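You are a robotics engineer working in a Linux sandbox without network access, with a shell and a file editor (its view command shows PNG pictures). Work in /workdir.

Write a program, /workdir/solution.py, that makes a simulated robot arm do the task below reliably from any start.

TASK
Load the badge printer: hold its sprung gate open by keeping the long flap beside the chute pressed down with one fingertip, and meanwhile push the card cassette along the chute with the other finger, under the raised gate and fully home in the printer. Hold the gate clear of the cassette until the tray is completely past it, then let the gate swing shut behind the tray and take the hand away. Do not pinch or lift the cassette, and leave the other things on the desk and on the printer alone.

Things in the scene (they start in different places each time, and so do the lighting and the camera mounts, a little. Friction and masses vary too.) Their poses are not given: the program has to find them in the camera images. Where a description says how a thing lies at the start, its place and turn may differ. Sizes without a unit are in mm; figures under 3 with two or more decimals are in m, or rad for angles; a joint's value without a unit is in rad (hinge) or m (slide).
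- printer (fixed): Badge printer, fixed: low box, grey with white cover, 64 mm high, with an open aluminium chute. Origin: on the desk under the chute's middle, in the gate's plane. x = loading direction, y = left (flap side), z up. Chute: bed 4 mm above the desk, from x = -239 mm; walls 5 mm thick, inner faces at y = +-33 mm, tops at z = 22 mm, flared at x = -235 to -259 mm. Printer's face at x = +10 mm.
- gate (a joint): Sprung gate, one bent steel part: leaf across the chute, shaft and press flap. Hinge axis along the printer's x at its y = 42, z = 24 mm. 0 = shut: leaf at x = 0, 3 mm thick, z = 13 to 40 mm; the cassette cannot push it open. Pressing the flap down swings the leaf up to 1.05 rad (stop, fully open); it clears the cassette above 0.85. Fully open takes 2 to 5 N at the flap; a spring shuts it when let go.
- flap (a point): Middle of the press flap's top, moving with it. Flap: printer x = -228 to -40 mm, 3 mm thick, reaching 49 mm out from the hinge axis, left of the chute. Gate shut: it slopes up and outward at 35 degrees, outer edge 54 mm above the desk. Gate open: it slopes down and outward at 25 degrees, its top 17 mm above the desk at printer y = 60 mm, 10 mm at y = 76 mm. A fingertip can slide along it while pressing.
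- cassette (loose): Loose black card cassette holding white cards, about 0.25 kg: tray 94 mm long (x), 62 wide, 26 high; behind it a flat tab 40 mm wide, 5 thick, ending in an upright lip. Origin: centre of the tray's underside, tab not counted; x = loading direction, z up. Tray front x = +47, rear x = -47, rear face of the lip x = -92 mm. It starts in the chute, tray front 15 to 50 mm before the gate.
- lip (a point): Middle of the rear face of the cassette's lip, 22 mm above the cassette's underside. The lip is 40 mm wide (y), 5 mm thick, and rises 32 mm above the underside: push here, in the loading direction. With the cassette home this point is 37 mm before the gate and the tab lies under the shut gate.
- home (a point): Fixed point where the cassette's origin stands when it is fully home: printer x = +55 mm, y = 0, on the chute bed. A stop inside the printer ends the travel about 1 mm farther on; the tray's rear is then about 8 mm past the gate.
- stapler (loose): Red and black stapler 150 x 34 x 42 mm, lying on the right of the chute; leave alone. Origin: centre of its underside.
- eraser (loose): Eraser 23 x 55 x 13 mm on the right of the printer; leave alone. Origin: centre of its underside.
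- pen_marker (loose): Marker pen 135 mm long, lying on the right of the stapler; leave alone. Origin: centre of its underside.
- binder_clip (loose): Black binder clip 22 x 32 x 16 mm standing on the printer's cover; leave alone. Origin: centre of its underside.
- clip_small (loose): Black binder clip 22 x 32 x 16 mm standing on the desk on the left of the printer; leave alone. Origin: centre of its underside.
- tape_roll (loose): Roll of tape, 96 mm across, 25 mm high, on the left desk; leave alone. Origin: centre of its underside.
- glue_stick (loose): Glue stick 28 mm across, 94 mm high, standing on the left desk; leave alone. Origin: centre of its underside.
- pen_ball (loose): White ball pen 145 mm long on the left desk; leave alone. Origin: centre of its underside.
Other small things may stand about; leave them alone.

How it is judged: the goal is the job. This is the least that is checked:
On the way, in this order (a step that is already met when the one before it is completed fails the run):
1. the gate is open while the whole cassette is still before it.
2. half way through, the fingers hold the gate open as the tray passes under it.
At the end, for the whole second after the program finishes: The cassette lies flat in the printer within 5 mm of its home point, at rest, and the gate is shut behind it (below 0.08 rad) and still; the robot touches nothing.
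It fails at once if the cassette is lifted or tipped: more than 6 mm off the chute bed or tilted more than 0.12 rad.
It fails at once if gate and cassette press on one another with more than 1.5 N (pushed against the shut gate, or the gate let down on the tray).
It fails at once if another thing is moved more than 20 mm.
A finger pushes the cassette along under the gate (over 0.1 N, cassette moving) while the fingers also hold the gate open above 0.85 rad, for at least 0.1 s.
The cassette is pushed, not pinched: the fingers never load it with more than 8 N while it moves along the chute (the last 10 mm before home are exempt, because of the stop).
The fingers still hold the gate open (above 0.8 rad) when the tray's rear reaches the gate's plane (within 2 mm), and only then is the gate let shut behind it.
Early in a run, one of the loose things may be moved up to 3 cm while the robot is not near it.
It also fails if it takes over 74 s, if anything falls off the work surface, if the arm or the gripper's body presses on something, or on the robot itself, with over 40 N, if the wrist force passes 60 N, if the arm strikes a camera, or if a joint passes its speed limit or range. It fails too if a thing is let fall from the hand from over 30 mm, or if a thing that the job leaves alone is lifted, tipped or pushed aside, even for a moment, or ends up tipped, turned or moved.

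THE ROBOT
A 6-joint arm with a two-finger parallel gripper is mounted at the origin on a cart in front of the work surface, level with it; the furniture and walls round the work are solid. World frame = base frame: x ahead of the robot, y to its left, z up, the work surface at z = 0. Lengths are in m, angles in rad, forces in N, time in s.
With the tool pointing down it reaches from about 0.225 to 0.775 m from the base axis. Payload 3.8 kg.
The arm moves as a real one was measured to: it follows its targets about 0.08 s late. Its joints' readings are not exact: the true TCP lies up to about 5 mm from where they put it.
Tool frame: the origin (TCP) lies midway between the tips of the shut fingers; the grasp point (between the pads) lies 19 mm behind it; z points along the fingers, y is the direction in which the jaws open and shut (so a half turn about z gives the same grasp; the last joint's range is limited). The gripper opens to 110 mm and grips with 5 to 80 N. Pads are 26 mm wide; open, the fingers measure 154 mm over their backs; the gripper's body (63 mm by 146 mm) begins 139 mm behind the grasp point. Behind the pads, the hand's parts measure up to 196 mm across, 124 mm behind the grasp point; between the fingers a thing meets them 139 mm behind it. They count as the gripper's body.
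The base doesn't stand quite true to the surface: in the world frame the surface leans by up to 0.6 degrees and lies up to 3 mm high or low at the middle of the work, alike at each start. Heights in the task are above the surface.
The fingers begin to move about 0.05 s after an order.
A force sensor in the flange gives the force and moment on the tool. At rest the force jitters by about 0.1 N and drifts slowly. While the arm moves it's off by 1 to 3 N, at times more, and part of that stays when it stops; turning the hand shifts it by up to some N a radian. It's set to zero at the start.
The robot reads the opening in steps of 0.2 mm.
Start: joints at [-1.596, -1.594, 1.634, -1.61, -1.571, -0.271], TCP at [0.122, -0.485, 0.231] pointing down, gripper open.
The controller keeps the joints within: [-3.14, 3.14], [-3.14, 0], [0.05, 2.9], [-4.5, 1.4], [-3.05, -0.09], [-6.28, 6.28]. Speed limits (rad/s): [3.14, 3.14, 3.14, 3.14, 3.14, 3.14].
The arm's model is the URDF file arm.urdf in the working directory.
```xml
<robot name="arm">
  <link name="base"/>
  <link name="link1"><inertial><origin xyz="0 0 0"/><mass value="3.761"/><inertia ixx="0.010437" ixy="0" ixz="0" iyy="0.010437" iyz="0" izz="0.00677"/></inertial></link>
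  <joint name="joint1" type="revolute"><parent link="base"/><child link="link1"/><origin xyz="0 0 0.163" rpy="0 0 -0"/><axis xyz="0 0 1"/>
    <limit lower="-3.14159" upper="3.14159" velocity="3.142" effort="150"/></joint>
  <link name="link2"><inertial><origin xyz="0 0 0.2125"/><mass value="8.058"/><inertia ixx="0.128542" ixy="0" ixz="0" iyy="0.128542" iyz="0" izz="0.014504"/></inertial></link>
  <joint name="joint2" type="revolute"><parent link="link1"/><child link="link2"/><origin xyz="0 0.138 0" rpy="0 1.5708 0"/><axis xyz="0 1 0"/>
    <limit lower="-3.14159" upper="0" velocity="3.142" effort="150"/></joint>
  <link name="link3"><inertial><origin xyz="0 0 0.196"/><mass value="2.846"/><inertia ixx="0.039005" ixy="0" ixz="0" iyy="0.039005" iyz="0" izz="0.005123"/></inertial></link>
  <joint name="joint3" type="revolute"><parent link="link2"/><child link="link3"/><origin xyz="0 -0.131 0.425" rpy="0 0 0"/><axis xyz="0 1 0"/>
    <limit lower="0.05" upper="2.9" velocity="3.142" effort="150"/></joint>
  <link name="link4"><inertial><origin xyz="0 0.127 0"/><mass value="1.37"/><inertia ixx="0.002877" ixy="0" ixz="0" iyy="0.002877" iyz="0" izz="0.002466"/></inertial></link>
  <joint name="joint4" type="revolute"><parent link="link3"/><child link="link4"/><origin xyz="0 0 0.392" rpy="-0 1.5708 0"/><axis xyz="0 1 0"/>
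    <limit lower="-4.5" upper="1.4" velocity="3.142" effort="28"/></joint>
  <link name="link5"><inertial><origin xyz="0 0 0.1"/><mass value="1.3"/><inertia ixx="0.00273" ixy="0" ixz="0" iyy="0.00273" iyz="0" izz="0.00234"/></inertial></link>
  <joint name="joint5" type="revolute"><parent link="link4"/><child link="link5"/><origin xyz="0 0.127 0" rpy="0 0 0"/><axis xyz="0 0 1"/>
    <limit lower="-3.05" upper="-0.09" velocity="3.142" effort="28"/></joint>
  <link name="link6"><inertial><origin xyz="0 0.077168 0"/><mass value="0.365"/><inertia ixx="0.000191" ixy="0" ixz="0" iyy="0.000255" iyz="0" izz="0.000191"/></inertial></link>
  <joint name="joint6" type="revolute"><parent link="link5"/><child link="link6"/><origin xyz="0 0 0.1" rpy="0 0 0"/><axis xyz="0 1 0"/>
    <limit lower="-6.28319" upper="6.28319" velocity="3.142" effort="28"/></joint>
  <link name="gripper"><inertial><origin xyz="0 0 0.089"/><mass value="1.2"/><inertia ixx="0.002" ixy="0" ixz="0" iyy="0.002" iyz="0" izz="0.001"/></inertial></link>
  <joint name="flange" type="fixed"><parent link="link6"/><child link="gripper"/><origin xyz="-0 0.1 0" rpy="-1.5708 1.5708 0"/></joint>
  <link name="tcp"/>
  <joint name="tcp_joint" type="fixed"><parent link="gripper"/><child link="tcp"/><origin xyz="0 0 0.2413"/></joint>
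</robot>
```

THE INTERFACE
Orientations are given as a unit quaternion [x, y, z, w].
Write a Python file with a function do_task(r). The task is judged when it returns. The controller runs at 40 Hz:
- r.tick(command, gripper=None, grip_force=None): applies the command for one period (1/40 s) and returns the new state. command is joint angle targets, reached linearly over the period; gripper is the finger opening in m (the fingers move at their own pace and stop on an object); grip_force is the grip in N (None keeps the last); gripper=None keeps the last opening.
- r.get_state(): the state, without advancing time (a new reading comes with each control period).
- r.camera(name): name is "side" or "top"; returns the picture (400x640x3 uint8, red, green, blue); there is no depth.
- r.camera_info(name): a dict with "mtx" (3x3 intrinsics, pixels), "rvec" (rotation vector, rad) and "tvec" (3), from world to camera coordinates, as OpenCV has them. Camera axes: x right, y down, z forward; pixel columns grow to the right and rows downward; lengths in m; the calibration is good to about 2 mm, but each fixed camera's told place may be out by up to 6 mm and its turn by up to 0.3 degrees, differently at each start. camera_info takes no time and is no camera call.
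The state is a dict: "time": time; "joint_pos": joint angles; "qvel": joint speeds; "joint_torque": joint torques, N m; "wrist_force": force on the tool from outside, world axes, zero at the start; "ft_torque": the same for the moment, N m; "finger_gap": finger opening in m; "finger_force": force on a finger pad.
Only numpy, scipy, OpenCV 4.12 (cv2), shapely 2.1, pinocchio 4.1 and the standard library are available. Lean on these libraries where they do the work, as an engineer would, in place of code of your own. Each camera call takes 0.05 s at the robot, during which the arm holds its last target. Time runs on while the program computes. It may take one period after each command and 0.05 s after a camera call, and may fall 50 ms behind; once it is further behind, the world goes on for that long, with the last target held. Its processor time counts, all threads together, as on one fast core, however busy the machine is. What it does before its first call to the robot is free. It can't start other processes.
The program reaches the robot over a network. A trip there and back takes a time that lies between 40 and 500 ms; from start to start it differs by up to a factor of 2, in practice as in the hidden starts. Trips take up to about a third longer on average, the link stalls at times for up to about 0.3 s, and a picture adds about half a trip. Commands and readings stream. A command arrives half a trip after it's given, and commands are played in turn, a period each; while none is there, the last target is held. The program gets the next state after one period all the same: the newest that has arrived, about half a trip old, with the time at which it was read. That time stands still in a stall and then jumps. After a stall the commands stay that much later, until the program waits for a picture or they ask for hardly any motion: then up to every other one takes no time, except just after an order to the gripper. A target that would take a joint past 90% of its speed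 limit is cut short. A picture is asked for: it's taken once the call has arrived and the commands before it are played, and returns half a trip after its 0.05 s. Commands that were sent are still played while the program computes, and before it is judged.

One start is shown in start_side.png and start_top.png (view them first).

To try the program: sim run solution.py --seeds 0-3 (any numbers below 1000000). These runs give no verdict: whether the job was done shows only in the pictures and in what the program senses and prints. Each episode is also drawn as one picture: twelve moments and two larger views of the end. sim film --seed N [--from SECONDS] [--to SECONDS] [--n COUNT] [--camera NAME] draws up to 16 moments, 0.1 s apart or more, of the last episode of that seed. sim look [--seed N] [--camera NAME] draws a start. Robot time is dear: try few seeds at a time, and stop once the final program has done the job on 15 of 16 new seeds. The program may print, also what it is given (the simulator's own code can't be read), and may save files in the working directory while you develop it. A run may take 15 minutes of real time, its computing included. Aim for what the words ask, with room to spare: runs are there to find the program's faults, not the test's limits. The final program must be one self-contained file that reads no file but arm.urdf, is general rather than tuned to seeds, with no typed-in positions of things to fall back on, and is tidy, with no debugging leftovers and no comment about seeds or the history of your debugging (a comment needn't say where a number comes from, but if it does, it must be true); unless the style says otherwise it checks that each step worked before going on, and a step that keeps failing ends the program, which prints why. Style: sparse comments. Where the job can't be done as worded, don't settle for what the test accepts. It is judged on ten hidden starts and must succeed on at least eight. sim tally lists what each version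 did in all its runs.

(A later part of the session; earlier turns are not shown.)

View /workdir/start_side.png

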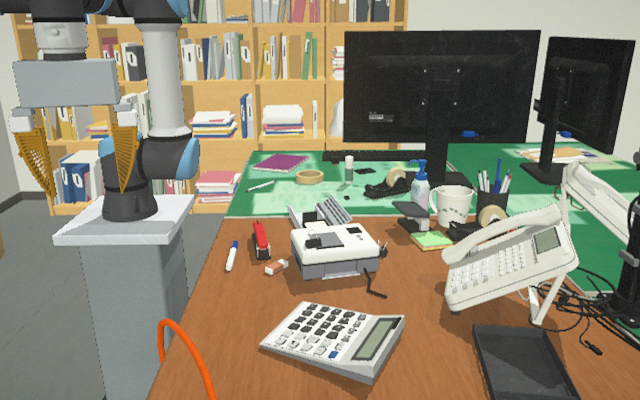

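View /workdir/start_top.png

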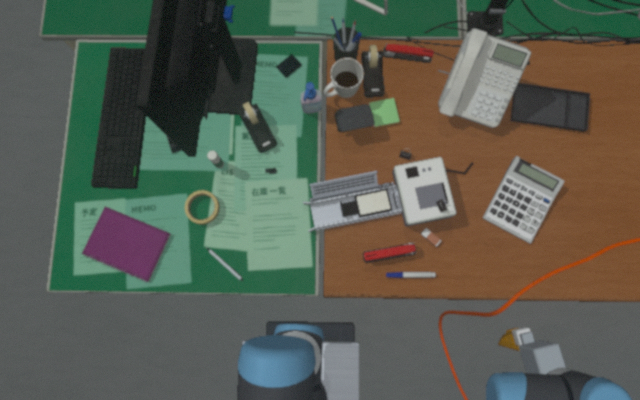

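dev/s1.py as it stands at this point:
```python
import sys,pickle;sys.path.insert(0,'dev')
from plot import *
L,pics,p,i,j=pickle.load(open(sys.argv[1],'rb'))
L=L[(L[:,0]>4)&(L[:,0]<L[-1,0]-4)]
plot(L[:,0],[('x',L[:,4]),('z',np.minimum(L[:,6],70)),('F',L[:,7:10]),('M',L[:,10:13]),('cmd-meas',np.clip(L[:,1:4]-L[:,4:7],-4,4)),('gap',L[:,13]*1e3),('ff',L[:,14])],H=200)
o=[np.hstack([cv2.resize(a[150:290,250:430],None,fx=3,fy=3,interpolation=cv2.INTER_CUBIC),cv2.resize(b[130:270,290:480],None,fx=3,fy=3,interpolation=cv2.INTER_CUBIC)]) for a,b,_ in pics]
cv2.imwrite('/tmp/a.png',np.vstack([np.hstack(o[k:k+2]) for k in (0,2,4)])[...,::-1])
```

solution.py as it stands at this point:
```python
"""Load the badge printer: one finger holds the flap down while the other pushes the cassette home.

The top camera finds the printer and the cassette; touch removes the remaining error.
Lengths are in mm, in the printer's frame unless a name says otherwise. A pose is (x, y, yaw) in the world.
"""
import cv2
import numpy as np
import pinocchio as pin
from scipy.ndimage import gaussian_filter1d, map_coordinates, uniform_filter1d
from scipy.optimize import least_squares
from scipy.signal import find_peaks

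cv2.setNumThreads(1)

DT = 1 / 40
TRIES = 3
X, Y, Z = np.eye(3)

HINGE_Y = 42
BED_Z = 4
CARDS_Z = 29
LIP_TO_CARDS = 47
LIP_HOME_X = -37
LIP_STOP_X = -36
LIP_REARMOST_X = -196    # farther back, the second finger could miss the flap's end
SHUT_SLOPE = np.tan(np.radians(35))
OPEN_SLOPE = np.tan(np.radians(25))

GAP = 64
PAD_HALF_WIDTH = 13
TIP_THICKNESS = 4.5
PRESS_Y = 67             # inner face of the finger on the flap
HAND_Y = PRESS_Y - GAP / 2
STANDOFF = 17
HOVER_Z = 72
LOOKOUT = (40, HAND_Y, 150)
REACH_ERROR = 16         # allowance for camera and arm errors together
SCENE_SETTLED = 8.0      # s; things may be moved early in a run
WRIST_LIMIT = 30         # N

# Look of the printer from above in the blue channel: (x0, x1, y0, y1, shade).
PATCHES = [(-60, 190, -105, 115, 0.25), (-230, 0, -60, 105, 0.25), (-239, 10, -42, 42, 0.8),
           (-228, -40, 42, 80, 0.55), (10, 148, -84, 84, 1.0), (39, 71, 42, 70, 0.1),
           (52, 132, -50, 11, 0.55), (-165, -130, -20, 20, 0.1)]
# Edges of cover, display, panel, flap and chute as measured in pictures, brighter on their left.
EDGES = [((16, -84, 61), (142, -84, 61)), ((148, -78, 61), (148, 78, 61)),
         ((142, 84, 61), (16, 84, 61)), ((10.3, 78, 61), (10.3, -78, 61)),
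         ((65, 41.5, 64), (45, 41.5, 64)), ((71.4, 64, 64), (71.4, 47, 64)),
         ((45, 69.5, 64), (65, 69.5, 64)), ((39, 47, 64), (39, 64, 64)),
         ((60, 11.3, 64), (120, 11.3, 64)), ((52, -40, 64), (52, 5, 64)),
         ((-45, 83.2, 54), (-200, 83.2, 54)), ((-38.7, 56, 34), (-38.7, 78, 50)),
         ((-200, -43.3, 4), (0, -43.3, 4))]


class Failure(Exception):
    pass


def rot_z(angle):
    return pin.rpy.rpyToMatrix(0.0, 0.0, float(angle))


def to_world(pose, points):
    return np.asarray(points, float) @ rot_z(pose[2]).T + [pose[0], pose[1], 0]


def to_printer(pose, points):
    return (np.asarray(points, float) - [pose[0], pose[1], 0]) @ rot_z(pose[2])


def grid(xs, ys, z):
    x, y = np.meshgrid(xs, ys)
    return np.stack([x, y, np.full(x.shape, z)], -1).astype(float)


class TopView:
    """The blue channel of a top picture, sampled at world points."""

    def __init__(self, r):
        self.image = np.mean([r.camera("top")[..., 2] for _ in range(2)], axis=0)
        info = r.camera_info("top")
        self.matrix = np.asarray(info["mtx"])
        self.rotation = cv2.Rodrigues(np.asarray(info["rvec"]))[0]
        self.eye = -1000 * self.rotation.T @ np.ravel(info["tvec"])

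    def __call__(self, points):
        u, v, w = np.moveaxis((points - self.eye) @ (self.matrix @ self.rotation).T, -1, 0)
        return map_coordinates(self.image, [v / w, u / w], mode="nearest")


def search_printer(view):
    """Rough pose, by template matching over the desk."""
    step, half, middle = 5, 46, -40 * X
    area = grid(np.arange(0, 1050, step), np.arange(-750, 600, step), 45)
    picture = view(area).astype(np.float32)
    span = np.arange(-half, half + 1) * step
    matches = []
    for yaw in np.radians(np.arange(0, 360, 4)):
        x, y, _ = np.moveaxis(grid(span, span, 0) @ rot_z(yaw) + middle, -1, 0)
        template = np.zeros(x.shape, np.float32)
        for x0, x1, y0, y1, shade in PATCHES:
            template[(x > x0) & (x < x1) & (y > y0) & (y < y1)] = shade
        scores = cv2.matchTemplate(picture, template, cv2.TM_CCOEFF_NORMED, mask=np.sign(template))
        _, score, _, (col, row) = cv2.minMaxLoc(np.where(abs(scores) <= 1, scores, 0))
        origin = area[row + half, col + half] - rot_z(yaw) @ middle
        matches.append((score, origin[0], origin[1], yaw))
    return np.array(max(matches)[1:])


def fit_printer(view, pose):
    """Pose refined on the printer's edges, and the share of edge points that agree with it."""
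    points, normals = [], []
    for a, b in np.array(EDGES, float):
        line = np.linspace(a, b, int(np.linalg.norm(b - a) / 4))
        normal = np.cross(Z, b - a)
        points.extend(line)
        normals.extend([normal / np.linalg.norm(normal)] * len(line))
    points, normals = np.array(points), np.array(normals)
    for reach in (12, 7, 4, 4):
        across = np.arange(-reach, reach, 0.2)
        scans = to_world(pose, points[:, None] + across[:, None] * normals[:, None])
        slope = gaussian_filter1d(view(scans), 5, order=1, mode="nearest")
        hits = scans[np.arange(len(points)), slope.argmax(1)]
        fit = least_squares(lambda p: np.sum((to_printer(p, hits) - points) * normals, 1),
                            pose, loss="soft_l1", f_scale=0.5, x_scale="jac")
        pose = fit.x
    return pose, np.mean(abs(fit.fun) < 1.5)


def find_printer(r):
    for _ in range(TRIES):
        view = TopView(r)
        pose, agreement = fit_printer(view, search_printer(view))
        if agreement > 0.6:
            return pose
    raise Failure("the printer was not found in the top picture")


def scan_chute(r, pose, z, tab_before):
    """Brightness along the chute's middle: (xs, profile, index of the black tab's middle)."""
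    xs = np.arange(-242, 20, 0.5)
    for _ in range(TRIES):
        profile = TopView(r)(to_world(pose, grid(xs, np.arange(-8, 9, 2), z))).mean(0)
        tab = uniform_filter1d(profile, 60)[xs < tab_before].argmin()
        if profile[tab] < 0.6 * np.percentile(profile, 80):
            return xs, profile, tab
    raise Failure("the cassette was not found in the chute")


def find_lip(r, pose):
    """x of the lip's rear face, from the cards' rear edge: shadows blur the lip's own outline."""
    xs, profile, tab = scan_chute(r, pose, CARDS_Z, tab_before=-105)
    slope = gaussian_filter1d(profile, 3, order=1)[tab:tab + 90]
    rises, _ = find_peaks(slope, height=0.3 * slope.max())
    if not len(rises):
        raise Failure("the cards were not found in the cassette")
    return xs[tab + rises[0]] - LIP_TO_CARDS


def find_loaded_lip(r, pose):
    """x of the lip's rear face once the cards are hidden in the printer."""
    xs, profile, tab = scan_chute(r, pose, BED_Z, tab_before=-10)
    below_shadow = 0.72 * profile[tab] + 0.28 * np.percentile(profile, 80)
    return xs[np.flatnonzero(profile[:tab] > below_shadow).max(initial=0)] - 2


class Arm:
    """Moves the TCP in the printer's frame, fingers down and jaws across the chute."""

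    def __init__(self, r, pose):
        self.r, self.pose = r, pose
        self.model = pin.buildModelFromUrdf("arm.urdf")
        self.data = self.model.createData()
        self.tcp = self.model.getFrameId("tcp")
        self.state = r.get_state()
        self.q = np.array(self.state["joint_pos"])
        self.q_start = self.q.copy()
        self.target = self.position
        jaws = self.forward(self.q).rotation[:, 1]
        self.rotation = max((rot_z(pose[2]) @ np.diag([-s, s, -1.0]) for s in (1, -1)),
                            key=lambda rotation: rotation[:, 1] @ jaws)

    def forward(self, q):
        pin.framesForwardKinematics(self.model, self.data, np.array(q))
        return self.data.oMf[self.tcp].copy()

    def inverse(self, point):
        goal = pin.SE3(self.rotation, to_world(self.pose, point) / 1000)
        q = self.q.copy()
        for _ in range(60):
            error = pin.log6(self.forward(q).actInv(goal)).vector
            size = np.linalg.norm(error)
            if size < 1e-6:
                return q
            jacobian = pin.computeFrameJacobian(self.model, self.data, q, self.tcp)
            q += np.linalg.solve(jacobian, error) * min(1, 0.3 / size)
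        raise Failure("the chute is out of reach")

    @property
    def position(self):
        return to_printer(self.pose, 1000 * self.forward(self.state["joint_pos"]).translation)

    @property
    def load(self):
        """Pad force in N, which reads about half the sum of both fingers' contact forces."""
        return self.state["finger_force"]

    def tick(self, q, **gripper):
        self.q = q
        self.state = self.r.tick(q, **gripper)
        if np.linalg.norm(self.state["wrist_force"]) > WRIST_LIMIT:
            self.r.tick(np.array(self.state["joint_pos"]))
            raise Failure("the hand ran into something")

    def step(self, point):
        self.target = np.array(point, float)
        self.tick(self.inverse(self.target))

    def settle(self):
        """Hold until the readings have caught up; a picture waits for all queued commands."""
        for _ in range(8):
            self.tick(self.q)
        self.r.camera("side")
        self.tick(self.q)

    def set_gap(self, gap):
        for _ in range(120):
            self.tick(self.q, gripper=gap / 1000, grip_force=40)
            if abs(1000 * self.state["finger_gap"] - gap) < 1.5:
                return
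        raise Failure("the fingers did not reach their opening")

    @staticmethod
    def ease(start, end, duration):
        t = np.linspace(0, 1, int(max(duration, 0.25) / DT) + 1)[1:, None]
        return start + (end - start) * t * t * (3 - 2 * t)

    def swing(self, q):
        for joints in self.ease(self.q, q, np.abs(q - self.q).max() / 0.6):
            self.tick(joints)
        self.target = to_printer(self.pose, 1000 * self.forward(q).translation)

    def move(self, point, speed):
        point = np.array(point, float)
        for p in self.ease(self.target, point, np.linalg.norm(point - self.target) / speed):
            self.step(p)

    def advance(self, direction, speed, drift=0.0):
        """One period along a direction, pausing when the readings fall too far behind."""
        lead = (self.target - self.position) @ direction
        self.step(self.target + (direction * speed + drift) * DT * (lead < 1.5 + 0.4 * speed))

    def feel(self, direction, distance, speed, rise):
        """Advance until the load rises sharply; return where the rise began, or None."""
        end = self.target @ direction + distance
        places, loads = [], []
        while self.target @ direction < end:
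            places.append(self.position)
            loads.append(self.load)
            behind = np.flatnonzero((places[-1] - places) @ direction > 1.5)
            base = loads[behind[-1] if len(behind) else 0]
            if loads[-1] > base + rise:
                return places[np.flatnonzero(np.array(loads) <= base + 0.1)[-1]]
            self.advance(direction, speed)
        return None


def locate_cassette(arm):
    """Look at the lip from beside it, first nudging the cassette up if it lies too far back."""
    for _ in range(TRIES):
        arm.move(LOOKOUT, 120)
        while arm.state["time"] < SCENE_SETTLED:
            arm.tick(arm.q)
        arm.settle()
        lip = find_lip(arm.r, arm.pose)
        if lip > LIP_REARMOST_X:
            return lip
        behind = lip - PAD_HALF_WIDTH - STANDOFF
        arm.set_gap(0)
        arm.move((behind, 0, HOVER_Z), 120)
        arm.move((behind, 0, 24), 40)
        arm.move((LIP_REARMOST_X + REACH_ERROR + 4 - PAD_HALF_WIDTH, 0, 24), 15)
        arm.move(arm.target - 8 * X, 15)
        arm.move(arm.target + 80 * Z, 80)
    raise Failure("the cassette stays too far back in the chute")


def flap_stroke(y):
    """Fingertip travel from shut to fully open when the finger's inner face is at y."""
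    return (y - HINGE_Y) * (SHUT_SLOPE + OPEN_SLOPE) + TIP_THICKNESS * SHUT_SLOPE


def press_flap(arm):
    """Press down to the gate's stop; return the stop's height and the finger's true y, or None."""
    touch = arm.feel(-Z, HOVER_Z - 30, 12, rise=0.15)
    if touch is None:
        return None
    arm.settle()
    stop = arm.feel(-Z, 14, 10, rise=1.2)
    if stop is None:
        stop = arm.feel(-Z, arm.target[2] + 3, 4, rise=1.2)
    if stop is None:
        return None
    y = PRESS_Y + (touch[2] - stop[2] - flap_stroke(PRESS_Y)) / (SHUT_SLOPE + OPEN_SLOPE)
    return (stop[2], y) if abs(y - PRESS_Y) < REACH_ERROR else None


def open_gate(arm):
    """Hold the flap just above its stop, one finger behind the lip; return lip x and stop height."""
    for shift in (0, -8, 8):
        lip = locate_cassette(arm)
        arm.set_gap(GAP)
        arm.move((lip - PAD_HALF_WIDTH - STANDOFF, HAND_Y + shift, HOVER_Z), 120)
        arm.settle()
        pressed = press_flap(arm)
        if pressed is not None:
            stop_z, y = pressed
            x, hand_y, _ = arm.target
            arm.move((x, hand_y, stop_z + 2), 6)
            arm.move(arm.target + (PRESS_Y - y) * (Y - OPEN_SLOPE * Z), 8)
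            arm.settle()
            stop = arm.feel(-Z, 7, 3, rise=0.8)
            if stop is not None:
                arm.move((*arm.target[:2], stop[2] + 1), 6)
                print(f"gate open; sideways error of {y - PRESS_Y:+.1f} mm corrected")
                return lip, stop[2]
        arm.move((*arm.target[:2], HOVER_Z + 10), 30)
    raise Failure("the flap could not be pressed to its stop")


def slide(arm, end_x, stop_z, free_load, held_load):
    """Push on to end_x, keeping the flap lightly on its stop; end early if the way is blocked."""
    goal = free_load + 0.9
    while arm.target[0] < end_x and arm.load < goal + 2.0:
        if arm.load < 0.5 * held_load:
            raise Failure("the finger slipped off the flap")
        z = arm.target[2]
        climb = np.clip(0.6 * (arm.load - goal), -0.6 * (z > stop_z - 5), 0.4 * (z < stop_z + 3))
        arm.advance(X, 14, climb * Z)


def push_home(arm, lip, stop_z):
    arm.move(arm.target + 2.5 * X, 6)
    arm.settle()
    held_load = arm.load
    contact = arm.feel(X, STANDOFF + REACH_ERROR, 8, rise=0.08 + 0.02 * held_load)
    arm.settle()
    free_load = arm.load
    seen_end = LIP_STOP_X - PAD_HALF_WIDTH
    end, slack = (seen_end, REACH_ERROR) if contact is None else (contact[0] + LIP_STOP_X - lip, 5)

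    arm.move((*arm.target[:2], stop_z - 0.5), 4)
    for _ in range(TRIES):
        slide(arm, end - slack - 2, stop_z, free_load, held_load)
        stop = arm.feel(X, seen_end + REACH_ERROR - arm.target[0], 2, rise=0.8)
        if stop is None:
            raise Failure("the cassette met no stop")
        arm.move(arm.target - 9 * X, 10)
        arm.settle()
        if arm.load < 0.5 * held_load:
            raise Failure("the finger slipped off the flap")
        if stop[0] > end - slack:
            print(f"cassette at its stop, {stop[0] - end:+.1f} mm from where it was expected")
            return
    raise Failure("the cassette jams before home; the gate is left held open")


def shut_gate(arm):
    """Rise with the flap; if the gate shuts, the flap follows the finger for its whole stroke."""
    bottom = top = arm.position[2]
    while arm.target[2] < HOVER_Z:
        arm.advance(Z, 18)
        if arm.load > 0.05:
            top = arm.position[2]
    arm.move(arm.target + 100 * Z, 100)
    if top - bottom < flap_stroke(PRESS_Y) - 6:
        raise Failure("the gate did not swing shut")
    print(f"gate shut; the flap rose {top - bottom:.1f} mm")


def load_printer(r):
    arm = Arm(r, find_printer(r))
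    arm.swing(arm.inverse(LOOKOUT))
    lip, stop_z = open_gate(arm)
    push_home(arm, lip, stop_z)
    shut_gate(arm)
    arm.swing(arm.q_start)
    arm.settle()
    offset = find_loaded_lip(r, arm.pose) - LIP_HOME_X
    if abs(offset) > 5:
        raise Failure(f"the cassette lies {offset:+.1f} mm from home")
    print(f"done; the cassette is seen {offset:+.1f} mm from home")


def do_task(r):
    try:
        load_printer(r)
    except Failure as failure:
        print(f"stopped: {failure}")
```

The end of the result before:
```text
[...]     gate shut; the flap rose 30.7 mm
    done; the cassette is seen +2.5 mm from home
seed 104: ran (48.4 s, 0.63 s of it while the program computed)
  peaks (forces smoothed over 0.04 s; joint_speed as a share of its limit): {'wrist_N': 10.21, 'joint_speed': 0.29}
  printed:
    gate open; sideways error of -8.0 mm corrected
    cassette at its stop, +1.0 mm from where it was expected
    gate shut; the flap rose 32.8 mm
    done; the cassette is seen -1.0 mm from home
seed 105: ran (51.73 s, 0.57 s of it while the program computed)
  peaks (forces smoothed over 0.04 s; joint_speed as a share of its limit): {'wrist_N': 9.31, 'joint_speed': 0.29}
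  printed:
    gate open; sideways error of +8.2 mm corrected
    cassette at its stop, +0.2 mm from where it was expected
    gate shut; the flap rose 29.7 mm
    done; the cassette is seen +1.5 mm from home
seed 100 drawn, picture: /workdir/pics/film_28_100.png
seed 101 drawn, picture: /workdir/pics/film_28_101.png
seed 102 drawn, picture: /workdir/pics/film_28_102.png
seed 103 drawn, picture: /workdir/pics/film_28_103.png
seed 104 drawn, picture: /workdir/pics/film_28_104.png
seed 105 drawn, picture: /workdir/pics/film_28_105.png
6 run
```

```bash
cd /workdir; sim film --seed 102 --from 22 --to 48 --n 12 --camera side; sim run solution.py --seeds 106-115
```

View /workdir/pics/film_28_102.png

```text
picture: /workdir/pics/part_0_102.png
seed 106: ran (46.23 s, 0.57 s of it while the program computed)
  peaks (forces smoothed over 0.04 s; joint_speed as a share of its limit): {'wrist_N': 9.57, 'joint_speed': 0.29}
  printed:
    gate open; sideways error of -5.3 mm corrected
    cassette at its stop, +1.0 mm from where it was expected
    gate shut; the flap rose 31.5 mm
    stopped: the cassette lies +6.0 mm from home
seed 107: ran (47.98 s, 0.47 s of it while the program computed)
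  peaks (forces smoothed over 0.04 s; joint_speed as a share of its limit): {'wrist_N': 9.87, 'joint_speed': 0.29}
  printed:
    gate open; sideways error of -2.8 mm corrected
    cassette at its stop, +0.2 mm from where it was expected
    gate shut; the flap rose 31.6 mm
    done; the cassette is seen +0.5 mm from home
seed 108: ran (48.71 s, 0.81 s of it while the program computed)
  peaks (forces smoothed over 0.04 s; joint_speed as a share of its limit): {'wrist_N': 9.43, 'joint_speed': 0.29}
  printed:
    gate open; sideways error of -3.0 mm corrected
    cassette at its stop, +0.2 mm from where it was expected
    gate shut; the flap rose 32.8 mm
    done; the cassette is seen +2.5 mm from home
seed 109: ran (46.82 s, 0.61 s of it while the program computed)
  peaks (forces smoothed over 0.04 s; joint_speed as a share of its limit): {'wrist_N': 9.48, 'joint_speed': 0.29}
  printed:
    gate open; sideways error of -7.8 mm corrected
    cassette at its stop, +0.1 mm from where it was expected
    gate shut; the flap rose 32.7 mm
    done; the cassette is seen +2.0 mm from home
seed 110: ran (48.45 s, 0.48 s of it while the program computed)
  peaks (forces smoothed over 0.04 s; joint_speed as a share of its limit): {'wrist_N': 10.81, 'joint_speed': 0.29}
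  printed:
    gate open; sideways error of -9.0 mm corrected
    cassette at its stop, +0.5 mm from where it was expected
    gate shut; the flap rose 31.9 mm
    done; the cassette is seen +4.5 mm from home
seed 111: ran (47.26 s, 0.62 s of it while the program computed)
  peaks (forces smoothed over 0.04 s; joint_speed as a share of its limit): {'wrist_N': 12.44, 'joint_speed': 0.29}
  printed:
    gate open; sideways error of -5.2 mm corrected
    cassette at its stop, +0.8 mm from where it was expected
    gate shut; the flap rose 31.5 mm
    done; the cassette is seen +3.0 mm from home
seed 112: ran (52.39 s, 0.62 s of it while the program computed)
  peaks (forces smoothed over 0.04 s; joint_speed as a share of its limit): {'wrist_N': 9.86, 'joint_speed': 0.29}
  printed:
    gate open; sideways error of +1.2 mm corrected
    cassette at its stop, +0.4 mm from where it was expected
    gate shut; the flap rose 32.5 mm
    done; the cassette is seen +2.0 mm from home
seed 113: ran (50.13 s, 0.46 s of it while the program computed)
  peaks (forces smoothed over 0.04 s; joint_speed as a share of its limit): {'wrist_N': 9.51, 'joint_speed': 0.29}
  printed:
    gate open; sideways error of +5.0 mm corrected
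    cassette at its stop, +0.4 mm from where it was expected
    gate shut; the flap rose 32.2 mm
    done; the cassette is seen +1.5 mm from home
seed 114: ran (47.34 s, 0.63 s of it while the program computed)
  peaks (forces smoothed over 0.04 s; joint_speed as a share of its limit): {'wrist_N': 11.46, 'joint_speed': 0.29}
  printed:
    gate open; sideways error of -10.9 mm corrected
    cassette at its stop, +0.3 mm from where it was expected
    gate shut; the flap rose 31.6 mm
    done; the cassette is seen +2.0 mm from home
seed 115: ran (49.08 s, 0.79 s of it while the program computed)
  peaks (forces smoothed over 0.04 s; joint_speed as a share of its limit): {'wrist_N': 9.8, 'joint_speed': 0.29}
  printed:
    gate open; sideways error of -4.7 mm corrected
    cassette at its stop, +0.2 mm from where it was expected
    gate shut; the flap rose 31.7 mm
    done; the cassette is seen +2.5 mm from home
seed 106 drawn, picture: /workdir/pics/film_38_106.png
seed 107 drawn, picture: /workdir/pics/film_38_107.png
seed 108 drawn, picture: /workdir/pics/film_38_108.png
seed 109 drawn, picture: /workdir/pics/film_38_109.png
seed 110 drawn, picture: /workdir/pics/film_38_110.png
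seed 111 drawn, picture: /workdir/pics/film_38_111.png
seed 112 drawn, picture: /workdir/pics/film_38_112.png
seed 113 drawn, picture: /workdir/pics/film_38_113.png
seed 114 drawn, picture: /workdir/pics/film_38_114.png
seed 115 drawn, picture: /workdir/pics/film_38_115.png
10 run
```

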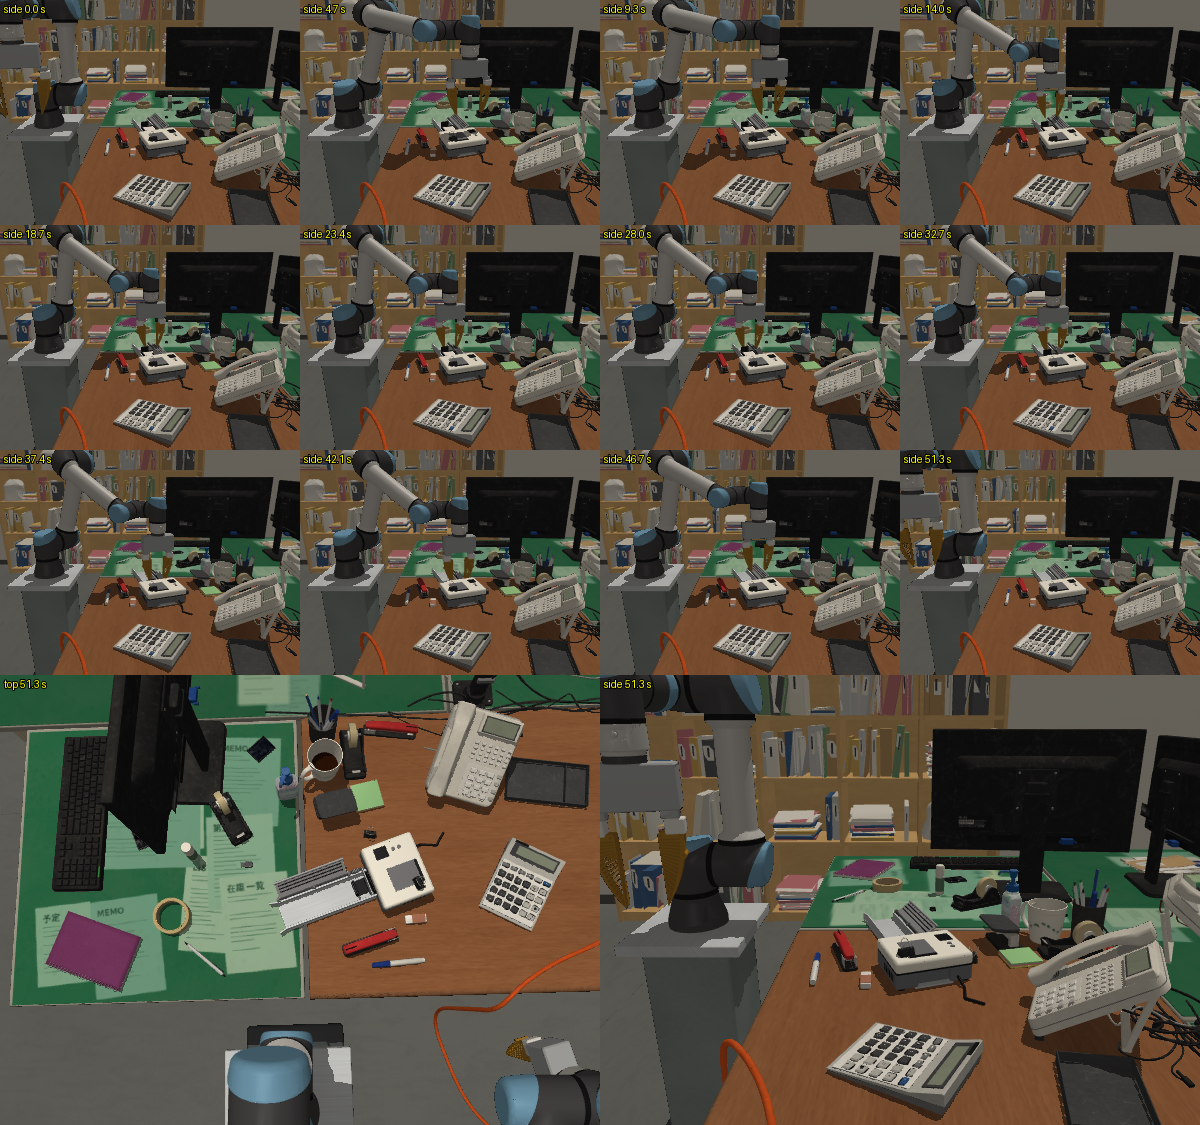

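```bash
cd /workdir; python - <<'E'
import cv2,numpy as np,glob
o=[];z=[]
for s in range(100,116):
    a=cv2.imread(glob.glob(f'pics/film_*_{s}.png')[0])
    t=cv2.resize(a[800:1000,250:480],None,fx=2,fy=2,interpolation=cv2.INTER_CUBIC);cv2.putText(t,str(s),(5,25),0,.9,(0,255,255),2);o.append(t)
    if s in(106,110,101):z.append(cv2.resize(a[830:930,310:420],None,fx=5.5,fy=5.5,interpolation=cv2.INTER_CUBIC))
cv2.imwrite('/tmp/a.png',np.vstack([np.hstack(o[i:i+4]) for i in range(0,16,4)]));cv2.imwrite('/tmp/b.png',np.hstack(z))
E
```

View /tmp/a.png

View /tmp/b.png

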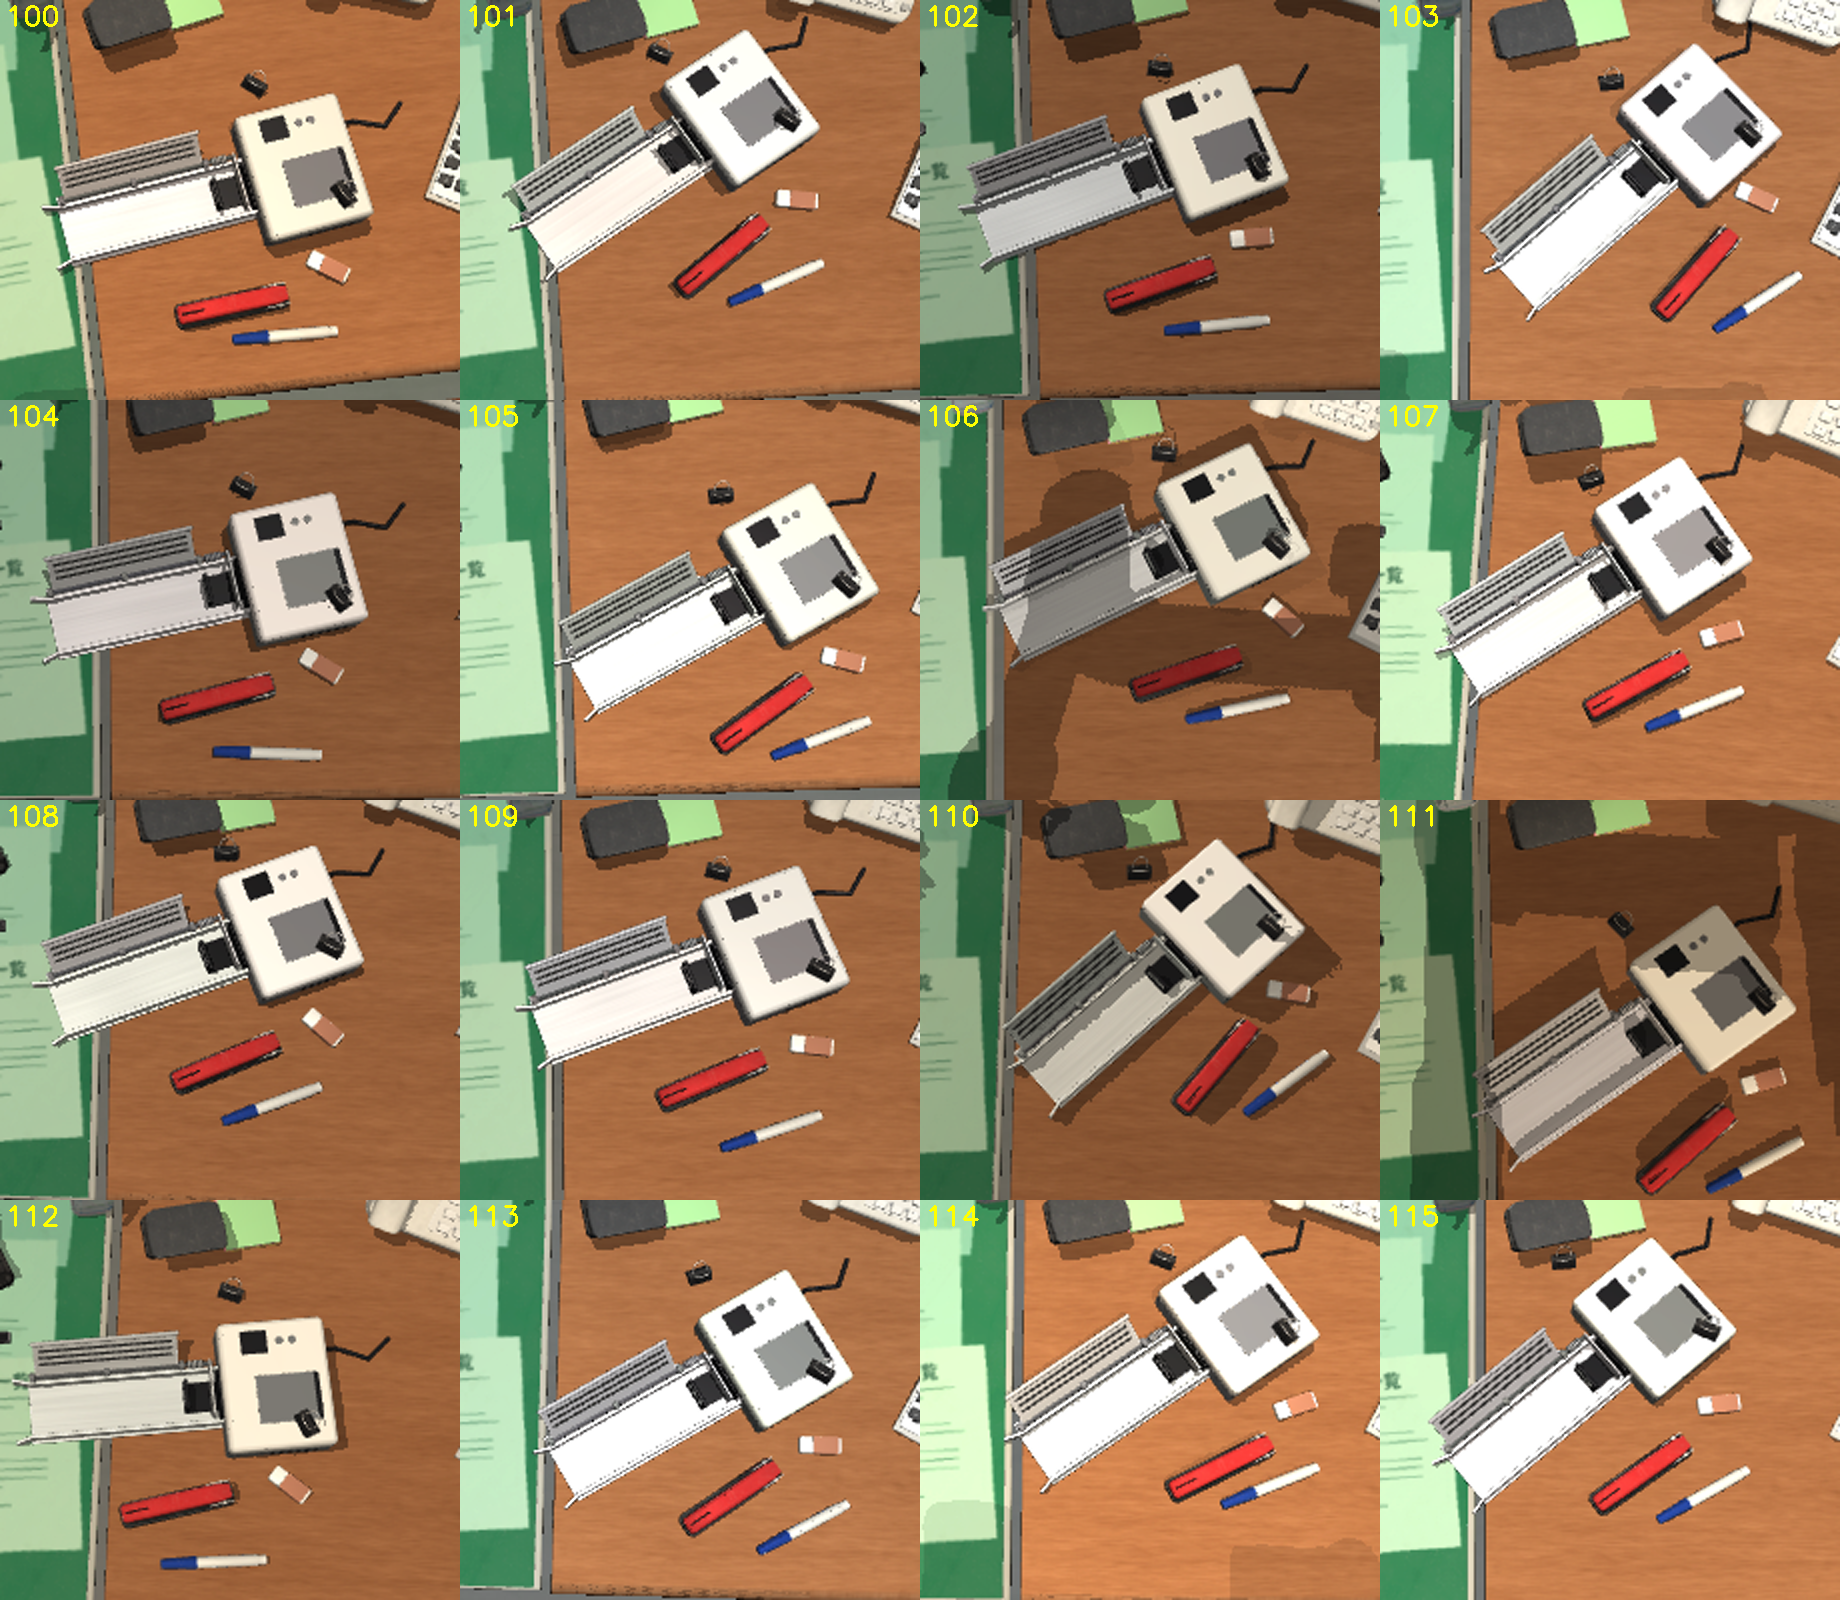

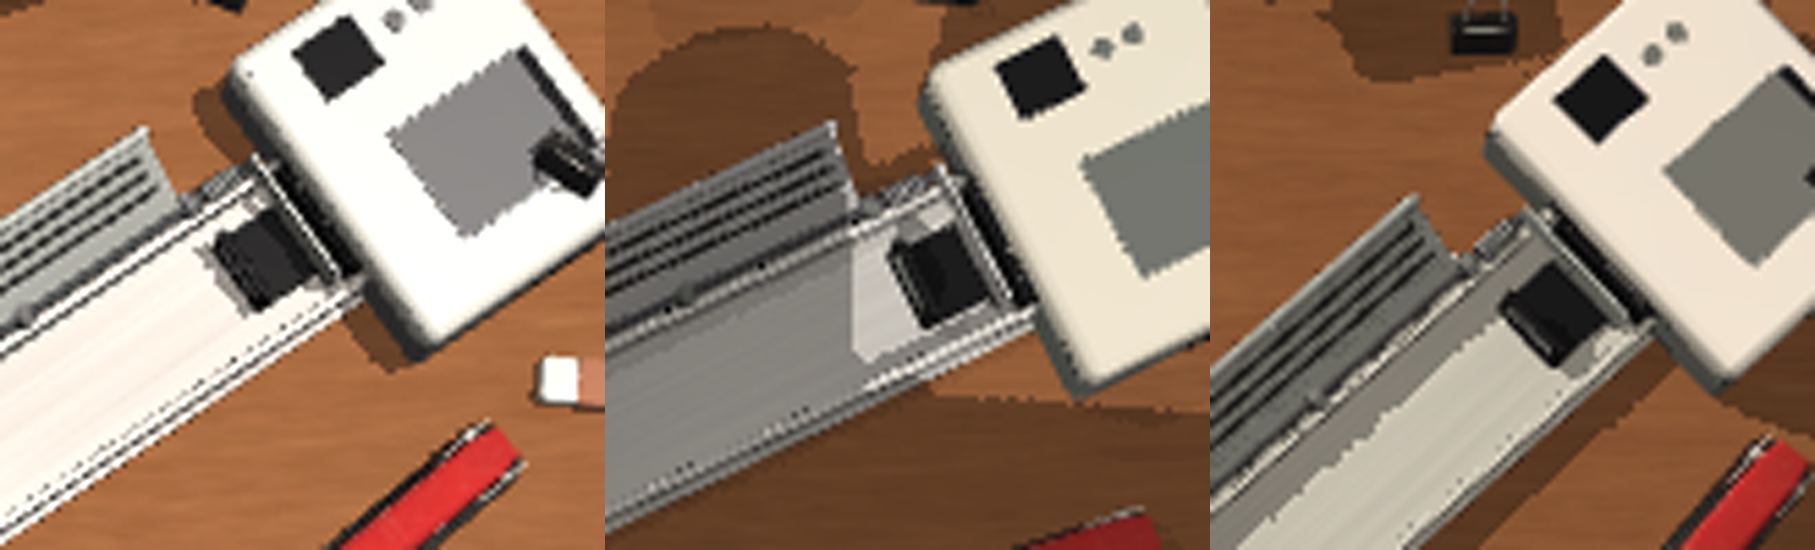

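```bash
cd /workdir; python - <<'E'
s=open('solution.py').read()
s=s.replace('''    if abs(offset) > 5:
        raise Failure(f"the cassette lies {offset:+.1f} mm from home")''','''    if offset < -5:  # the printer's stop rules out the other direction
        raise Failure(f"the cassette lies {-offset:.1f} mm short of home")''')
open('solution.py','w').write(s)
import cv2,numpy as np,glob
o=[]
for s in range(100,116):
    a=cv2.imread(glob.glob(f'pics/film_*_{s}.png')[0])
    d=cv2.absdiff(a[:225,:300],a[450:675,900:1200])[70:200,80:230]
    t=cv2.resize(np.clip(d.astype(int)*3,0,255).astype(np.uint8)//4*3+a[70:200,80:230]//4,None,fx=3,fy=3);cv2.putText(t,str(s),(5,25),0,.9,(0,255,255),2);o.append(t)
cv2.imwrite('/tmp/a.png',np.vstack([np.hstack(o[i:i+4]) for i in range(0,16,4)]))
E
sim run solution.py --seeds 106-106; sim tally; rm -rf __pycache__
```

View /tmp/a.png

```text
seed 106: ran (46.23 s, 0.57 s of it while the program computed)
  peaks (forces smoothed over 0.04 s; joint_speed as a share of its limit): {'wrist_N': 9.57, 'joint_speed': 0.29}
  printed:
    gate open; sideways error of -5.3 mm corrected
    cassette at its stop, +1.0 mm from where it was expected
    gate shut; the flap rose 31.5 mm
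    done; the cassette is seen +6.0 mm from home
seed 106 drawn, picture: /workdir/pics/film_39_106.png
1 run
version 1, dev/grab.py: 16 runs, on seeds 0-15; peak wrist force 0 N, highest fall 0 mm, largest shift of a thing to be left alone 0 mm
version 2, dev/e1.py: 1 runs, on seeds 0; peak wrist force 18 N, highest fall 0 mm, largest shift of a thing to be left alone 0 mm
version 3, dev/w.py: 3 runs, on seeds 1-3; peak wrist force 18 N, highest fall 0 mm, largest shift of a thing to be left alone 0 mm
version 4, dev/f1.py: 1 runs, on seeds 2; peak wrist force 11 N, highest fall 0 mm, largest shift of a thing to be left alone 0 mm
version 5, dev/f2.py: 1 runs, on seeds 3; peak wrist force 11 N, highest fall 0 mm, largest shift of a thing to be left alone 0 mm
version 6, solution.py: 16 runs, on seeds 100-115; peak wrist force 12 N, highest fall 0 mm, largest shift of a thing to be left alone 0 mm
version 7, solution.py as it stands: 1 runs, on seeds 106; peak wrist force 10 N, highest fall 0 mm, largest shift of a thing to be left alone 0 mm
```

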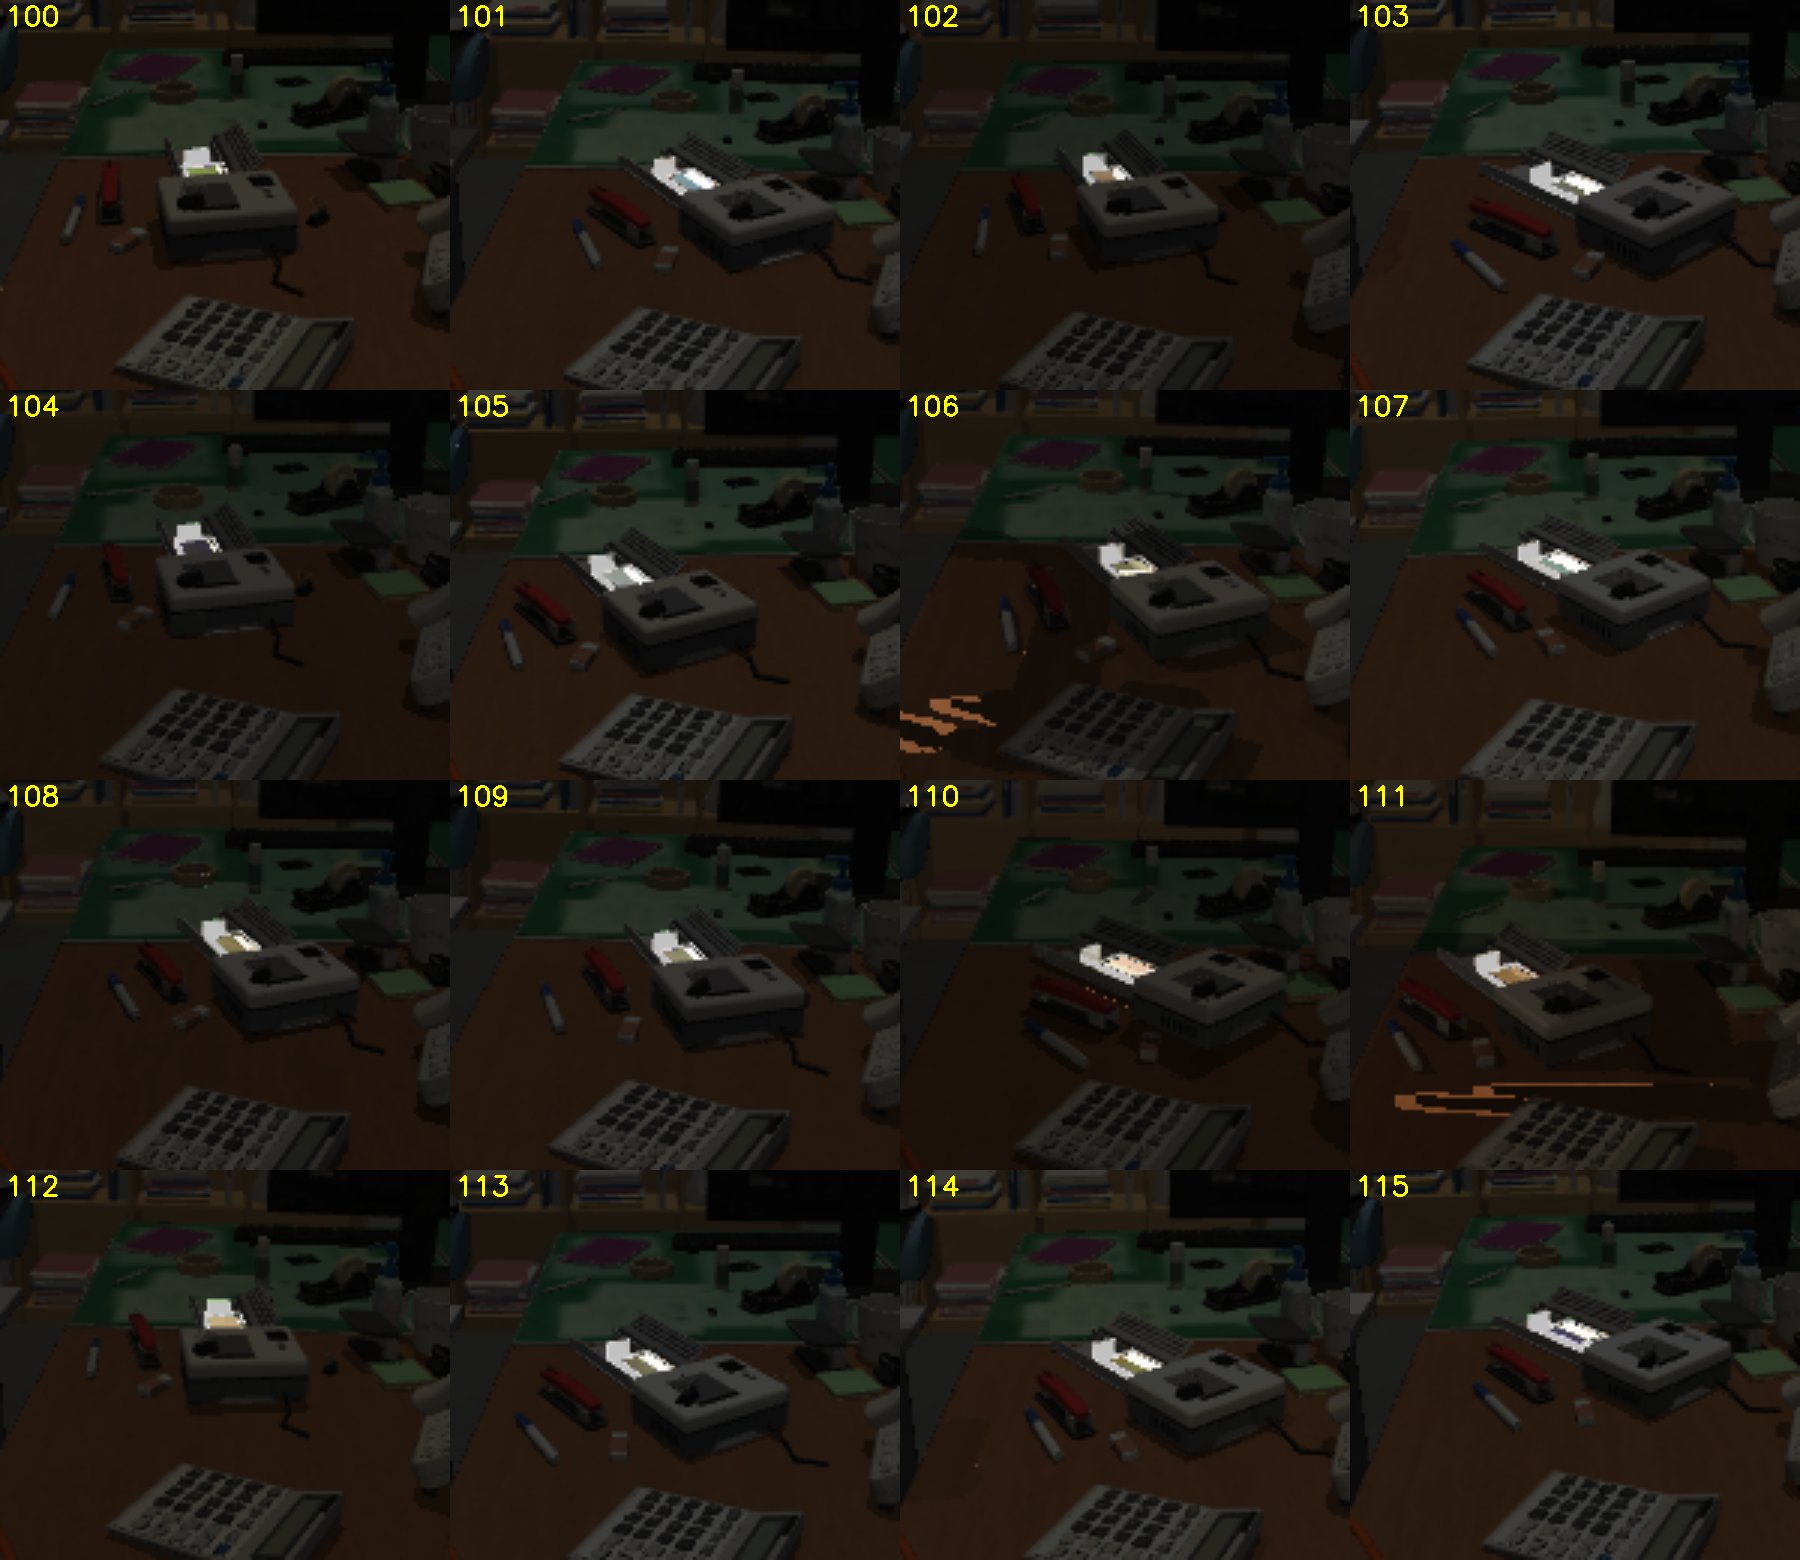

